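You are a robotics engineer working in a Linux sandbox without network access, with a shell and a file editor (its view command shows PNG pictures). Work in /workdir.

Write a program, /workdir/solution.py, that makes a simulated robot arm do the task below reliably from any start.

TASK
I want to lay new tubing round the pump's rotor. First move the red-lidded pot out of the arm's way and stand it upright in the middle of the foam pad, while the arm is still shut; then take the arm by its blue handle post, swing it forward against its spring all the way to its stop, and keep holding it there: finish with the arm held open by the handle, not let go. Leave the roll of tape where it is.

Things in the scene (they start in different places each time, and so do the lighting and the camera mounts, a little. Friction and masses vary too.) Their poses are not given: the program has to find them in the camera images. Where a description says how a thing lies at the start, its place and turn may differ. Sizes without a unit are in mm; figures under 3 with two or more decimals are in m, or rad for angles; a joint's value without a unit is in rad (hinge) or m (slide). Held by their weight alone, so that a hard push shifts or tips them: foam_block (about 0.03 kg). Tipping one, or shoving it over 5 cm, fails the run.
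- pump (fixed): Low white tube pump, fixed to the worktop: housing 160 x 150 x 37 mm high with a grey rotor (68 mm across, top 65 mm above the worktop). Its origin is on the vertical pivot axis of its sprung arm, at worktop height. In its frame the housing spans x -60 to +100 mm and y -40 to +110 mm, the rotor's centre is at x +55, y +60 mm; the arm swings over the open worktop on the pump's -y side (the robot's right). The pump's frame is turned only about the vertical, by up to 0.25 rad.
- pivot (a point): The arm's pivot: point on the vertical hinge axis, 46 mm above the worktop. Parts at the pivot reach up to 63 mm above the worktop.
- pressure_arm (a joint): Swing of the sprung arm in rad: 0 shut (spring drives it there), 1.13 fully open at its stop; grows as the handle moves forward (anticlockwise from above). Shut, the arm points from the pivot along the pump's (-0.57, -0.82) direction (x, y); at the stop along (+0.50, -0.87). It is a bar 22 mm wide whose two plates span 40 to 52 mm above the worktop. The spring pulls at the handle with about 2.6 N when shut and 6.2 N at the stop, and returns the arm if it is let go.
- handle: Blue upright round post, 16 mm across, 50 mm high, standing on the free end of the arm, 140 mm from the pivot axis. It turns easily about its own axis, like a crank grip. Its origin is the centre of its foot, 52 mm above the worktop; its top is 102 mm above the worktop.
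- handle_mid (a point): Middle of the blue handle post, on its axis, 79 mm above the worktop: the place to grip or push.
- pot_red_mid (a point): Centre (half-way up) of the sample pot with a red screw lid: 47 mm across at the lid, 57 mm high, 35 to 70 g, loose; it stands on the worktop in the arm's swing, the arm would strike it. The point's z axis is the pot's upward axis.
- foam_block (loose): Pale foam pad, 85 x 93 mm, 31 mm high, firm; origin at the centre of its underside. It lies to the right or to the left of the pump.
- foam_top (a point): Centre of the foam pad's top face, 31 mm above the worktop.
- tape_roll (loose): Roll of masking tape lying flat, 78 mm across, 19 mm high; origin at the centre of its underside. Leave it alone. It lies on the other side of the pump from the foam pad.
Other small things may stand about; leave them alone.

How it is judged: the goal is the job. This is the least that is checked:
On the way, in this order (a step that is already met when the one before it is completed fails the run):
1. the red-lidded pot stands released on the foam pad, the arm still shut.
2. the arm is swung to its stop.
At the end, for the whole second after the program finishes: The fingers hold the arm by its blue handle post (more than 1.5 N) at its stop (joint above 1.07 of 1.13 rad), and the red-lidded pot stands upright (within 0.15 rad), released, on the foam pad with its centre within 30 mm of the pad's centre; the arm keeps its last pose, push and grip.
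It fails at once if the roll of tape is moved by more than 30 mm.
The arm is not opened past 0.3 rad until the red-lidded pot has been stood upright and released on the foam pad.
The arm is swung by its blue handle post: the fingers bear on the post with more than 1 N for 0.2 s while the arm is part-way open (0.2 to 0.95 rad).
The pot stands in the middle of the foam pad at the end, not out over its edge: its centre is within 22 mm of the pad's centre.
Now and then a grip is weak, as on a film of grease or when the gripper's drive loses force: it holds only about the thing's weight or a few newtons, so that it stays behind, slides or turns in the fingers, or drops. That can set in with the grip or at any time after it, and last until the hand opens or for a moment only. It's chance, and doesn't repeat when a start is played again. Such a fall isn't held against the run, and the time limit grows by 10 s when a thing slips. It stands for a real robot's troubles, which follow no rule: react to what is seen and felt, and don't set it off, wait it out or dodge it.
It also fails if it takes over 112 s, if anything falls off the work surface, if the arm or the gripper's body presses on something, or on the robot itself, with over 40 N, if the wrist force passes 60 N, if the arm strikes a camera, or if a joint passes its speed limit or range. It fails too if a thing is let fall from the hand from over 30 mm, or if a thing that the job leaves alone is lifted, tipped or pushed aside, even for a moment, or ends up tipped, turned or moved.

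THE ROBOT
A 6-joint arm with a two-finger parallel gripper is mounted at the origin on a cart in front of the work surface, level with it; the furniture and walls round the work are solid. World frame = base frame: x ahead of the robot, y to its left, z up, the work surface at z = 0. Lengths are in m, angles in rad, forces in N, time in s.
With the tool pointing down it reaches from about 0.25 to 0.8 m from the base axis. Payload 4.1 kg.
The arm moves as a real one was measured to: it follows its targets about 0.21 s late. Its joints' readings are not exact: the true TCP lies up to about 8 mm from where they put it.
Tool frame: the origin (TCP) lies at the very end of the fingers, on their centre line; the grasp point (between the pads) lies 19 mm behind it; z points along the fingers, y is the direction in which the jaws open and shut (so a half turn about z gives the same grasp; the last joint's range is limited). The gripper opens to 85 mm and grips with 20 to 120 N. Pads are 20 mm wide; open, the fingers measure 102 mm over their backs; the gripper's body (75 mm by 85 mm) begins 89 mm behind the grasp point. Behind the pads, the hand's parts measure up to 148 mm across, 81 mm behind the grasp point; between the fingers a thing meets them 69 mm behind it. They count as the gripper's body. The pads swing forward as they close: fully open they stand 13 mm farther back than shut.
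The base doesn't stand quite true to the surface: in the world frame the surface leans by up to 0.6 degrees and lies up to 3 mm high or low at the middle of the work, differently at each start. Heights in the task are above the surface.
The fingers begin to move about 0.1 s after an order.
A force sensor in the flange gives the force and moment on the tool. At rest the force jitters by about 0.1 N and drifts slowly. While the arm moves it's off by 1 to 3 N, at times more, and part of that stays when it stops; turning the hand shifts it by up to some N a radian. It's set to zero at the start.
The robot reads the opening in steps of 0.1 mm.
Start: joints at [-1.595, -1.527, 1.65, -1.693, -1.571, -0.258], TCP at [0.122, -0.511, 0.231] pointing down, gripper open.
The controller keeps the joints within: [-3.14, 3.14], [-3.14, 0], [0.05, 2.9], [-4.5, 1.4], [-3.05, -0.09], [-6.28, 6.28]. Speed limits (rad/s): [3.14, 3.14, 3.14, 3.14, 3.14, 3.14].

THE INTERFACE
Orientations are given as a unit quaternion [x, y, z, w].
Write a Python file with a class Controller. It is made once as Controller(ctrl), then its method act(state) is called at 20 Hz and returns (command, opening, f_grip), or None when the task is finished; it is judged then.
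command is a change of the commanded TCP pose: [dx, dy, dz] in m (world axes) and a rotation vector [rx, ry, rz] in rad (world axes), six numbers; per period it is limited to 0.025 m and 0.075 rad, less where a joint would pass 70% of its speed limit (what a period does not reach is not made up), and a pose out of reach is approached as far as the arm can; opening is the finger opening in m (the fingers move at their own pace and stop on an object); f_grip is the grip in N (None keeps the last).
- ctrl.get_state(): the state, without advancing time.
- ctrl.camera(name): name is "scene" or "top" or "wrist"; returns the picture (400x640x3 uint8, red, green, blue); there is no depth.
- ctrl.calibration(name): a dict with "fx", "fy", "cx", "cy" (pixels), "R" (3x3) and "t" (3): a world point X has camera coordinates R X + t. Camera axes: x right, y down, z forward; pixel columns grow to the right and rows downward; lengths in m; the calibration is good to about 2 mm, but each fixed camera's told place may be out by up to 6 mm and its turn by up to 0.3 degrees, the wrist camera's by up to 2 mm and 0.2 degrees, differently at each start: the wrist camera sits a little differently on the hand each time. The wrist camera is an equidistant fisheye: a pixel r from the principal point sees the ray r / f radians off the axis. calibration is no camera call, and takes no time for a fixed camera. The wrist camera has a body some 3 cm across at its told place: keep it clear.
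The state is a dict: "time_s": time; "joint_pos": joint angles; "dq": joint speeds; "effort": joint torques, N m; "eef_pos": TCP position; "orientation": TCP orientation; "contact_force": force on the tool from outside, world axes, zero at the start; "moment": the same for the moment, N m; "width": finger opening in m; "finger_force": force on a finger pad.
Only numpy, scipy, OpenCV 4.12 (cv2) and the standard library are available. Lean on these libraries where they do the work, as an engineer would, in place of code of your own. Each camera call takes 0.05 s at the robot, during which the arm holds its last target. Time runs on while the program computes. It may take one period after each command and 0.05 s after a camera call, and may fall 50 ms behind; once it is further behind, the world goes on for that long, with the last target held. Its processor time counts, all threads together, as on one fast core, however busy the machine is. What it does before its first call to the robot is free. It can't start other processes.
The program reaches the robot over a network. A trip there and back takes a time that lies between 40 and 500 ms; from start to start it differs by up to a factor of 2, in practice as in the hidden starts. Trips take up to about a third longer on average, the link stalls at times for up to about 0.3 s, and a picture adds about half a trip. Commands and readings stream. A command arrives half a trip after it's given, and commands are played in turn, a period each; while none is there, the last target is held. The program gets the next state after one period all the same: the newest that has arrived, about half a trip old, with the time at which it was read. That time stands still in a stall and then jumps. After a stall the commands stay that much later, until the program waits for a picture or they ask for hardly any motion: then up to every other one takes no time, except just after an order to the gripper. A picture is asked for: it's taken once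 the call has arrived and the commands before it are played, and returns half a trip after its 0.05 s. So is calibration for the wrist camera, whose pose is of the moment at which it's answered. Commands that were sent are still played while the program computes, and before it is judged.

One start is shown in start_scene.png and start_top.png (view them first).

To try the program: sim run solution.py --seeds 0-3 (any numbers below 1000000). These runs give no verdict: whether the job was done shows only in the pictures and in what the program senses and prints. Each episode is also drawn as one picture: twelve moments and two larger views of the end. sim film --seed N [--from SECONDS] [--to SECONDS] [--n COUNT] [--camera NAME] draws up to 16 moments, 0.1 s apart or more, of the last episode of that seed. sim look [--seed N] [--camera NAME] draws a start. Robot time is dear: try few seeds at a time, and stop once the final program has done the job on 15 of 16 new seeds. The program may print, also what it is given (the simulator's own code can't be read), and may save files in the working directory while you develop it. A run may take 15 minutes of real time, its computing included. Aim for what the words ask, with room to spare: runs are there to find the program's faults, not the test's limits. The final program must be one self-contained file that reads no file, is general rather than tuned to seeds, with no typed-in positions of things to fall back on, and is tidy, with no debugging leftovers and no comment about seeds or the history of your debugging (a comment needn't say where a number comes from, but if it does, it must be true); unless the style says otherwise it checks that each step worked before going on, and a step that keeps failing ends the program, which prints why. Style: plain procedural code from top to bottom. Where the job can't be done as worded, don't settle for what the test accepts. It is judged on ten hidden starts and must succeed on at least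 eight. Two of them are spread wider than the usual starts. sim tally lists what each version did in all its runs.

View /workdir/start_scene.png

View /workdir/start_top.png

```bash
cd /workdir; ls -la; sim --help; sim run --help; sim look --help; sim film --help; nproc; python3 -V
```

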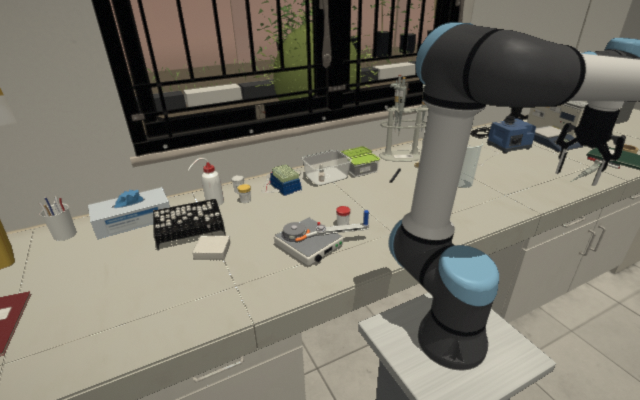

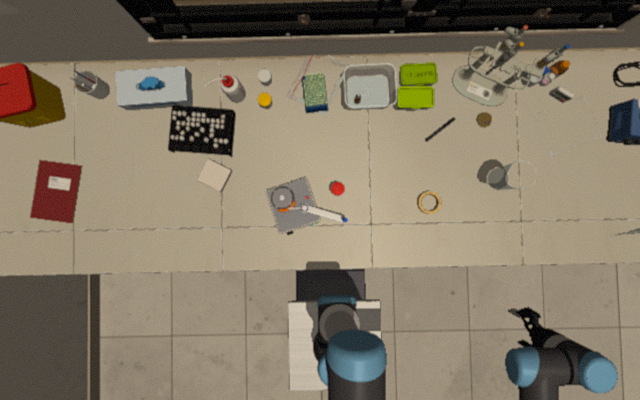

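```text
total 760
drwxr-xr-x  3 agent agent   4096 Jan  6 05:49 .
drwxr-xr-x 23 root  root    4096 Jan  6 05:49 ..
drwxr-xr-x  2 agent agent   4096 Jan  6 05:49 pics
-rw-r--r--  1 agent agent 332672 Jan  1  1970 start_scene.png
-rw-r--r--  1 agent agent 428551 Jan  1  1970 start_top.png
usage: sim [-h] {run,look,film,tally} ...

positional arguments:
  {run,look,film,tally}

options:
  -h, --help            show this help message and exit
usage: sim run [-h] [--seeds SEEDS] [--film] program

positional arguments:
  program

options:
  -h, --help     show this help message and exit
  --seeds SEEDS
  --film
usage: sim look [-h] [--seed SEED] [--camera CAMERA]

options:
  -h, --help       show this help message and exit
  --seed SEED
  --camera CAMERA
usage: sim film [-h] [--seed SEED] [--from START] [--to STOP] [--n N]
                [--camera CAMERA]

options:
  -h, --help       show this help message and exit
  --seed SEED
  --from START
  --to STOP
  --n N
  --camera CAMERA
4
Python 3.13.15
```

```bash
cd /workdir; for s in 1 2 3 4 5 6 7 8; do sim look --seed $s --camera top; done; sim look --seed 1 --camera wrist; sim look --seed 1; ls pics; sim tally; python3 -c "import cv2,scipy,numpy;print(cv2.__version__)"; python3 -c "import matplotlib"
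```

```text
picture: /workdir/pics/look_1.png
picture: /workdir/pics/look_2.png
picture: /workdir/pics/look_3.png
picture: /workdir/pics/look_4.png
picture: /workdir/pics/look_5.png
picture: /workdir/pics/look_6.png
picture: /workdir/pics/look_7.png
picture: /workdir/pics/look_8.png
picture: /workdir/pics/look_9.png
picture: /workdir/pics/look_10.png
look_1.png
look_10.png
look_2.png
look_3.png
look_4.png
look_5.png
look_6.png
look_7.png
look_8.png
look_9.png
no runs yet
4.12.0
Traceback (most recent call last):
  File "<string>", line 1, in <module>
    import matplotlib
ModuleNotFoundError: No module named 'matplotlib'
```

```bash
cd /workdir; python3 -c "
import cv2,numpy as np
ims=[cv2.imread(f'pics/look_{i}.png') for i in range(1,11)]
print([i.shape for i in ims])
cv2.imwrite('m.png',np.vstack([np.hstack(ims[i:i+2]) for i in range(0,10,2)]))
"
```

View /workdir/m.png

```text
[(400, 640, 3), (400, 640, 3), (400, 640, 3), (400, 640, 3), (400, 640, 3), (400, 640, 3), (400, 640, 3), (400, 640, 3), (400, 640, 3), (400, 640, 3)]
```

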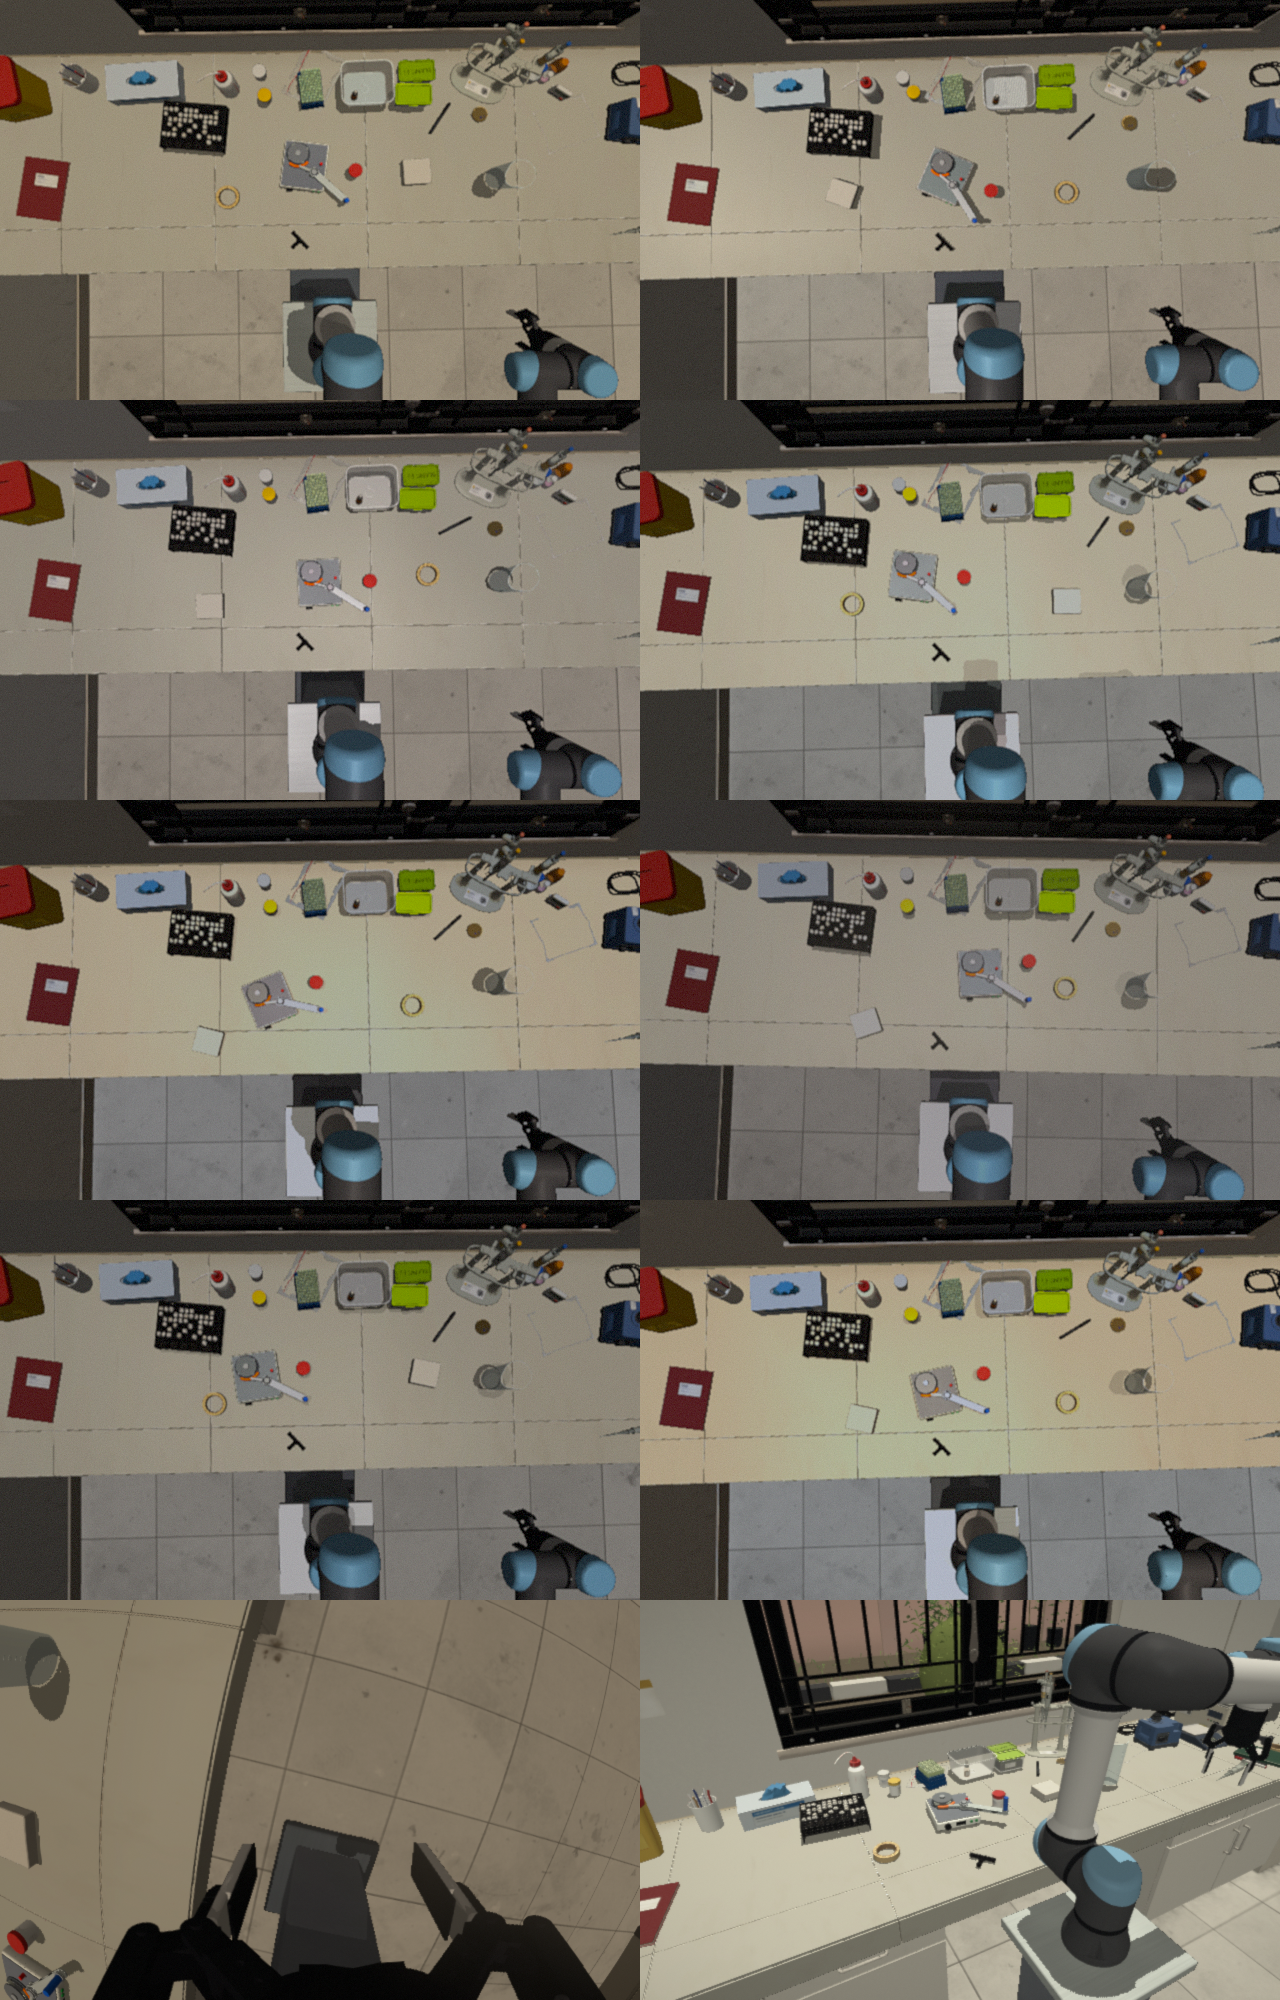

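```bash
cd /workdir; mkdir -p data; cat > probe.py <<'E'
import numpy as np, cv2, pickle, os
class Controller:
    def __init__(s, ctrl):
        s.c=ctrl
    def act(s, st):
        np.set_printoptions(precision=4,suppress=True)
        print(st)
        d={}
        for n in ['top','scene','wrist']:
            d[n]=(s.c.camera(n), s.c.calibration(n)); print(n,d[n][1], s.c.get_state()['time_s'])
            k=d[n][1]; print('pos',-np.array(k['R']).T@np.array(k['t']))
        d['st']=st
        pickle.dump(d,open('data/probe%d.pkl'%len(os.listdir('data')),'wb'))
        return None
E
sim run probe.py --seeds 1; ls data
```

```text
seed 1: ran (3.13 s)
  peaks (forces smoothed over 0.04 s; joint_speed as a share of its limit): {'wrist_N': 0.03, 'joint_speed': 0.0}
  printed:
    {'time_s': 0.0, 'joint_pos': array([-1.5951, -1.5271,  1.6496, -1.6932, -1.5708, -0.2581]), 'dq': array([-0.0007,  0.0007, -0.0032,  0.0003,  0.0029,  0.0028]), 'effort': array([  0.2505, -25.1371, -22.9022,  -2.5218,   0.0427,   0.0229]), 'eef_pos': array([ 0.1216, -0.5107,  0.2311]), 'orientation': array([ 0.7847, -0.6198, -0.    , -0.    ]), 'contact_force': array([0., 0., 0.]), 'moment': array([0.0073, 0.0049, 0.0027]), 'finger_force': 0.0, 'width': 0.08542799999999999}
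    top {'fx': 406.46836294144424, 'fy': 406.46836294144424, 'cx': 318.34958071195217, 'cy': 194.8062490279964, 'R': array([[-0.0193, -0.9998,  0.0066],
           [-0.9995,  0.0191, -0.0237],
           [ 0.0236, -0.0071, -0.9997]]), 't': array([0.0466, 0.5065, 1.3732])} 0.35
    pos [0.4748 0.0466 1.3845]
    scene {'fx': 386.3784281261083, 'fy': 386.3784281261083, 'cx': 326.6722613177355, 'cy': 205.35001893622524, 'R': array([[-0.4494, -0.8933, -0.001 ],
           [-0.4809,  0.2428, -0.8425],
           [ 0.7529, -0.3781, -0.5387]]), 't': array([0.2949, 0.3071, 0.8872])} 0.825
    pos [-0.3878  0.5243  0.737 ]
    wrist {'fx': 356.8175743271574, 'fy': 356.8175743271574, 'cx': 314.6874830657645, 'cy': 201.49444275599333, 'R': array([[-0.9732, -0.2301, -0.0004],
           [-0.2217,  0.9373,  0.269 ],
           [-0.0615,  0.2618, -0.9632]]), 't': array([0.0126, 0.4719, 0.5684])} 1.6833
    pos [ 0.1519 -0.5882  0.4206]
1 run
probe0.pkl
```

```bash
cd /workdir; cat > probe.py <<'E'
import numpy as np, cv2, pickle, os
from scipy.spatial.transform import Rotation as Rot
np.set_printoptions(precision=4,suppress=True,linewidth=200)
def down(yaw): return Rot.from_euler('z',yaw)*Rot.from_euler('x',np.pi)
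def back(k,uv,z):
    R=np.array(k['R']);c=-R.T@np.array(k['t']);d=R.T@np.array([(uv[0]-k['cx'])/k['fx'],(uv[1]-k['cy'])/k['fy'],1]);return c+d*(z-c[2])/d[2]
class Controller:
    def __init__(s, ctrl):
        s.c=ctrl; s.g=s.run(); s.log=[]; s.shots=[]
    def act(s, st):
        s.st=st; s.log.append(st)
        return next(s.g,None)
    def move(s,p,R,v=0.3):
        dp=np.array(p)-s.p; dr=(R*s.R.inv()).as_rotvec()
        n=int(max(np.linalg.norm(dp)/v,np.linalg.norm(dr)/0.9,0.3)*20*1.5)
        u=np.linspace(0,1,n+1);u=3*u**2-2*u**3
        for d in np.diff(u): yield np.r_[dp*d,dr*d],0.085,None
        s.p=np.array(p);s.R=R
        for i in range(20):
            yield np.zeros(6),0.085,None
            if i%4==3: print(i,s.st['time_s'],s.st['eef_pos']-s.p,s.st['contact_force'])
    def shot(s,n):
        im=s.c.camera(n);k=s.c.calibration(n);st=s.c.get_state();s.shots.append((n,im,k,st))
        if n=='wrist':
            R=Rot.from_quat(st['orientation']).as_matrix();Rc=np.array(k['R'])
            print('cam in tool',R.T@(-Rc.T@k['t']-st['eef_pos']),Rot.from_matrix(Rc@R).as_rotvec(),st['joint_pos'])
        return im,k
    def run(s):
        s.p=s.st['eef_pos'].copy();s.R=Rot.from_quat(s.st['orientation'])
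        im,k=s.shot('top');s.shot('scene')
        f=im.astype(float);red=(f[...,0]>2*f[...,1])&(f[...,0]>90);red[:130]=0;red[:,:200]=0;red[:,450:]=0
        n,l,a,c=cv2.connectedComponentsWithStats(red.astype(np.uint8));pot=back(k,c[1+np.argmax(a[1:,4])],.057);print(pot)
        x,y=pot[:2]
        yield from s.move([x-.06,y+.05,.2],down(0));s.shot('wrist')
        yield from s.move([x-.06,y+.05,.14],down(-np.pi/2));s.shot('wrist');s.shot('top');s.shot('scene')
        yield from s.move([x,y,.11],down(-np.pi/2));s.shot('wrist')
        yield from s.move([x-.04,y-.2,.14],down(0));s.shot('wrist')
        yield from s.move([x-.04,y+.35,.14],down(0));s.shot('wrist')
        pickle.dump((s.shots,s.log),open('data/probe%d.pkl'%len(os.listdir('data')),'wb'))
E
sim run probe.py --seeds 1-2; python3 -c "
import pickle,cv2,numpy as np
for j in (1,2):
  sh,_=pickle.load(open(f'data/probe{j}.pkl','rb'));ims=[s[1][...,::-1] for s in sh][1:]
  cv2.imwrite(f'm{j}.png',np.vstack([np.hstack(ims[i:i+2]) for i in range(0,8,2)]))
"
```

View /workdir/m1.png

View /workdir/m2.png

```text
seed 1: ran (24.07 s)
  peaks (forces smoothed over 0.04 s; joint_speed as a share of its limit): {'wrist_N': 1.13, 'joint_speed': 0.34}
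  printed:
    [ 0.5853 -0.0837  0.057 ]
    3 4.1417 [-0.0147 -0.0179  0.0012] [1.8809 5.9875 0.5633]
    7 4.3333 [-0.0044 -0.0054  0.0004] [1.1182 4.9343 0.4156]
    11 4.55 [-0.0007 -0.0008  0.0001] [1.5862 5.1151 0.0266]
    15 4.75 [-0.0001 -0.0001  0.    ] [1.2349 5.2979 0.1717]
    19 4.9333 [-0. -0.  0.] [1.0211 4.9922 0.2943]
    cam in tool [ 0.0824 -0.0115 -0.1894] [ 0.2133  0.2142 -1.5618] [-0.3215 -1.5118  1.7141 -1.773  -1.5708 -0.3215]
    3 8.5667 [-0.     -0.      0.0031] [-0.5784 -0.1347 -0.0339]
    7 8.75 [-0.      0.      0.0009] [-0.2017 -0.0872  0.4181]
    11 8.9667 [-0.      0.      0.0002] [-0.8025 -0.3589  0.3828]
    15 9.175 [ 0. -0.  0.] [-0.4475 -0.5482  0.4321]
    19 9.35 [-0.  0. -0.] [-0.6951 -0.4798  0.3869]
    cam in tool [ 0.0824 -0.0115 -0.1894] [ 0.2133  0.2141 -1.5617] [-0.3215 -1.472   1.8301 -1.9289 -1.5708  1.2493]
    3 11.9417 [-0.0455  0.0383  0.0234] [-1.0772 -0.1698  0.9758]
    7 12.15 [-0.0154  0.0132  0.0083] [ 0.0835 -0.45   -0.8569]
    11 12.3417 [-0.0031  0.0026  0.0016] [-0.1221 -0.7818 -0.3085]
    15 12.55 [-0.0005  0.0004  0.0002] [-0.7731  0.067   0.7215]
    19 12.75 [-0.0001  0.0001  0.    ] [-1.3789  0.1428  0.5528]
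    cam in tool [ 0.0824 -0.0115 -0.1894] [ 0.2132  0.2142 -1.5617] [-0.3707 -1.2962  1.6988 -1.9733 -1.5708  1.2001]
    3 16.4167 [ 0.0022  0.0106 -0.0016] [ 1.4809  5.2339 -0.0225]
    7 16.5833 [ 0.0008  0.0038 -0.0006] [ 1.3671  5.1599 -0.2231]
    11 16.8167 [ 0.0001  0.0005 -0.0001] [0.9982 5.4201 0.0535]
    15 17.025 [0.     0.0001 0.    ] [ 1.0602  5.4903 -0.096 ]
    19 17.1917 [-0.  0. -0.] [ 1.2961  5.8125 -0.2105]
    cam in tool [ 0.0824 -0.0115 -0.1894] [ 0.2133  0.2142 -1.5617] [-0.6995 -1.2679  1.5793 -1.8823 -1.5708 -0.6995]
    3 21.0083 [ 0.0003 -0.0264  0.0001] [1.6861 6.1646 0.3934]
    7 21.2083 [ 0.0001 -0.0074  0.    ] [ 1.0753  5.2289 -0.3008]
    11 21.4 [ 0.     -0.0014 -0.    ] [1.2998 4.8783 0.1136]
    15 21.6083 [-0.     -0.0002  0.    ] [1.321  4.7345 0.5887]
    19 21.8083 [ 0. -0.  0.] [1.5906 4.4852 0.4104]
    cam in tool [ 0.0824 -0.0115 -0.1894] [ 0.2133  0.2142 -1.5617] [ 0.2316 -1.2859  1.6033 -1.8882 -1.5708  0.2316]
seed 2: ran (22.6 s)
  peaks (forces smoothed over 0.04 s; joint_speed as a share of its limit): {'wrist_N': 1.25, 'joint_speed': 0.35}
  printed:
    [ 0.5352 -0.0671  0.057 ]
    3 3.8833 [-0.0085 -0.0124  0.0008] [-0.658   2.279   0.6578]
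    7 4.0833 [-0.0018 -0.0027  0.0002] [0.0258 0.9627 0.0353]
    11 4.2583 [-0.0004 -0.0006  0.    ] [-0.1957  1.1626  0.3096]
    15 4.4583 [-0.0001 -0.0001  0.    ] [-0.2473  1.4717  0.5767]
    19 4.6667 [-0. -0.  0.] [0.1043 1.5709 0.4814]
    cam in tool [ 0.0824 -0.0115 -0.1894] [ 0.2133  0.2142 -1.5617] [-0.3218 -1.6364  1.8382 -1.7726 -1.5708 -0.3217]
    3 8.125 [-0.      0.      0.0021] [ 0.1351 -0.1357  1.2716]
    7 8.3333 [-0.      0.      0.0004] [-0.1796 -0.6676 -0.0155]
    11 8.525 [-0.     -0.      0.0001] [ 0.498  -0.6179  0.0251]
    15 8.7417 [-0. -0.  0.] [ 0.1209 -0.6866 -0.0678]
    19 8.9333 [-0. -0.  0.] [ 0.4487 -0.7221  0.2226]
    cam in tool [ 0.0824 -0.0114 -0.1894] [ 0.2132  0.2141 -1.5618] [-0.3217 -1.5948  1.9582 -1.9342 -1.5708  1.2491]
    3 11.05 [-0.0336  0.0285  0.0177] [-0.6055  0.8077  1.6707]
    7 11.25 [-0.0086  0.0073  0.0045] [-0.5954 -0.7843 -0.5408]
    11 11.4583 [-0.0014  0.0012  0.0007] [-0.5645 -0.2463  0.1353]
    15 11.65 [-0.0003  0.0002  0.0001] [-0.6188 -0.5335  0.1275]
    19 11.8417 [-0.0001  0.      0.    ] [-0.1556 -0.2024 -0.1459]
    cam in tool [ 0.0824 -0.0115 -0.1894] [ 0.2132  0.2142 -1.5618] [-0.3759 -1.4137  1.846  -2.0031 -1.5708  1.1949]
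    3 15.3333 [ 0.0013  0.0064 -0.001 ] [-0.7231  2.4674  0.4688]
    7 15.525 [ 0.0003  0.0015 -0.0002] [-0.6161  1.6    -0.0683]
    11 15.7083 [ 0.      0.0003 -0.    ] [-0.0658  1.8333 -0.1319]
    15 15.9167 [-0.  0.  0.] [-0.8153  2.5412  0.1381]
    19 16.125 [-0. -0. -0.] [-0.3368  2.3487 -0.1161]
    cam in tool [ 0.0824 -0.0115 -0.1894] [ 0.2133  0.2142 -1.5617] [-0.7353 -1.3875  1.7319 -1.9152 -1.5708 -0.7353]
    3 19.725 [ 0.0003 -0.0316  0.0001] [-0.4096  0.6155  0.4181]
    7 19.9333 [ 0.0001 -0.0095  0.0001] [-0.2122  1.5333 -0.4312]
    11 20.1333 [ 0.     -0.0017 -0.    ] [-0.4243  1.5171 -0.2529]
    15 20.325 [-0.     -0.0003  0.    ] [-0.357   1.2174 -0.0495]
    19 20.5333 [-0. -0.  0.] [-0.207   1.3491 -0.4505]
    cam in tool [ 0.0824 -0.0115 -0.1894] [ 0.2133  0.2142 -1.5618] [ 0.2818 -1.37    1.7105 -1.9114 -1.5708  0.2818]
seed 1 drawn, picture: /workdir/pics/film_3_1.png
seed 2 drawn, picture: /workdir/pics/film_3_2.png
2 run
```

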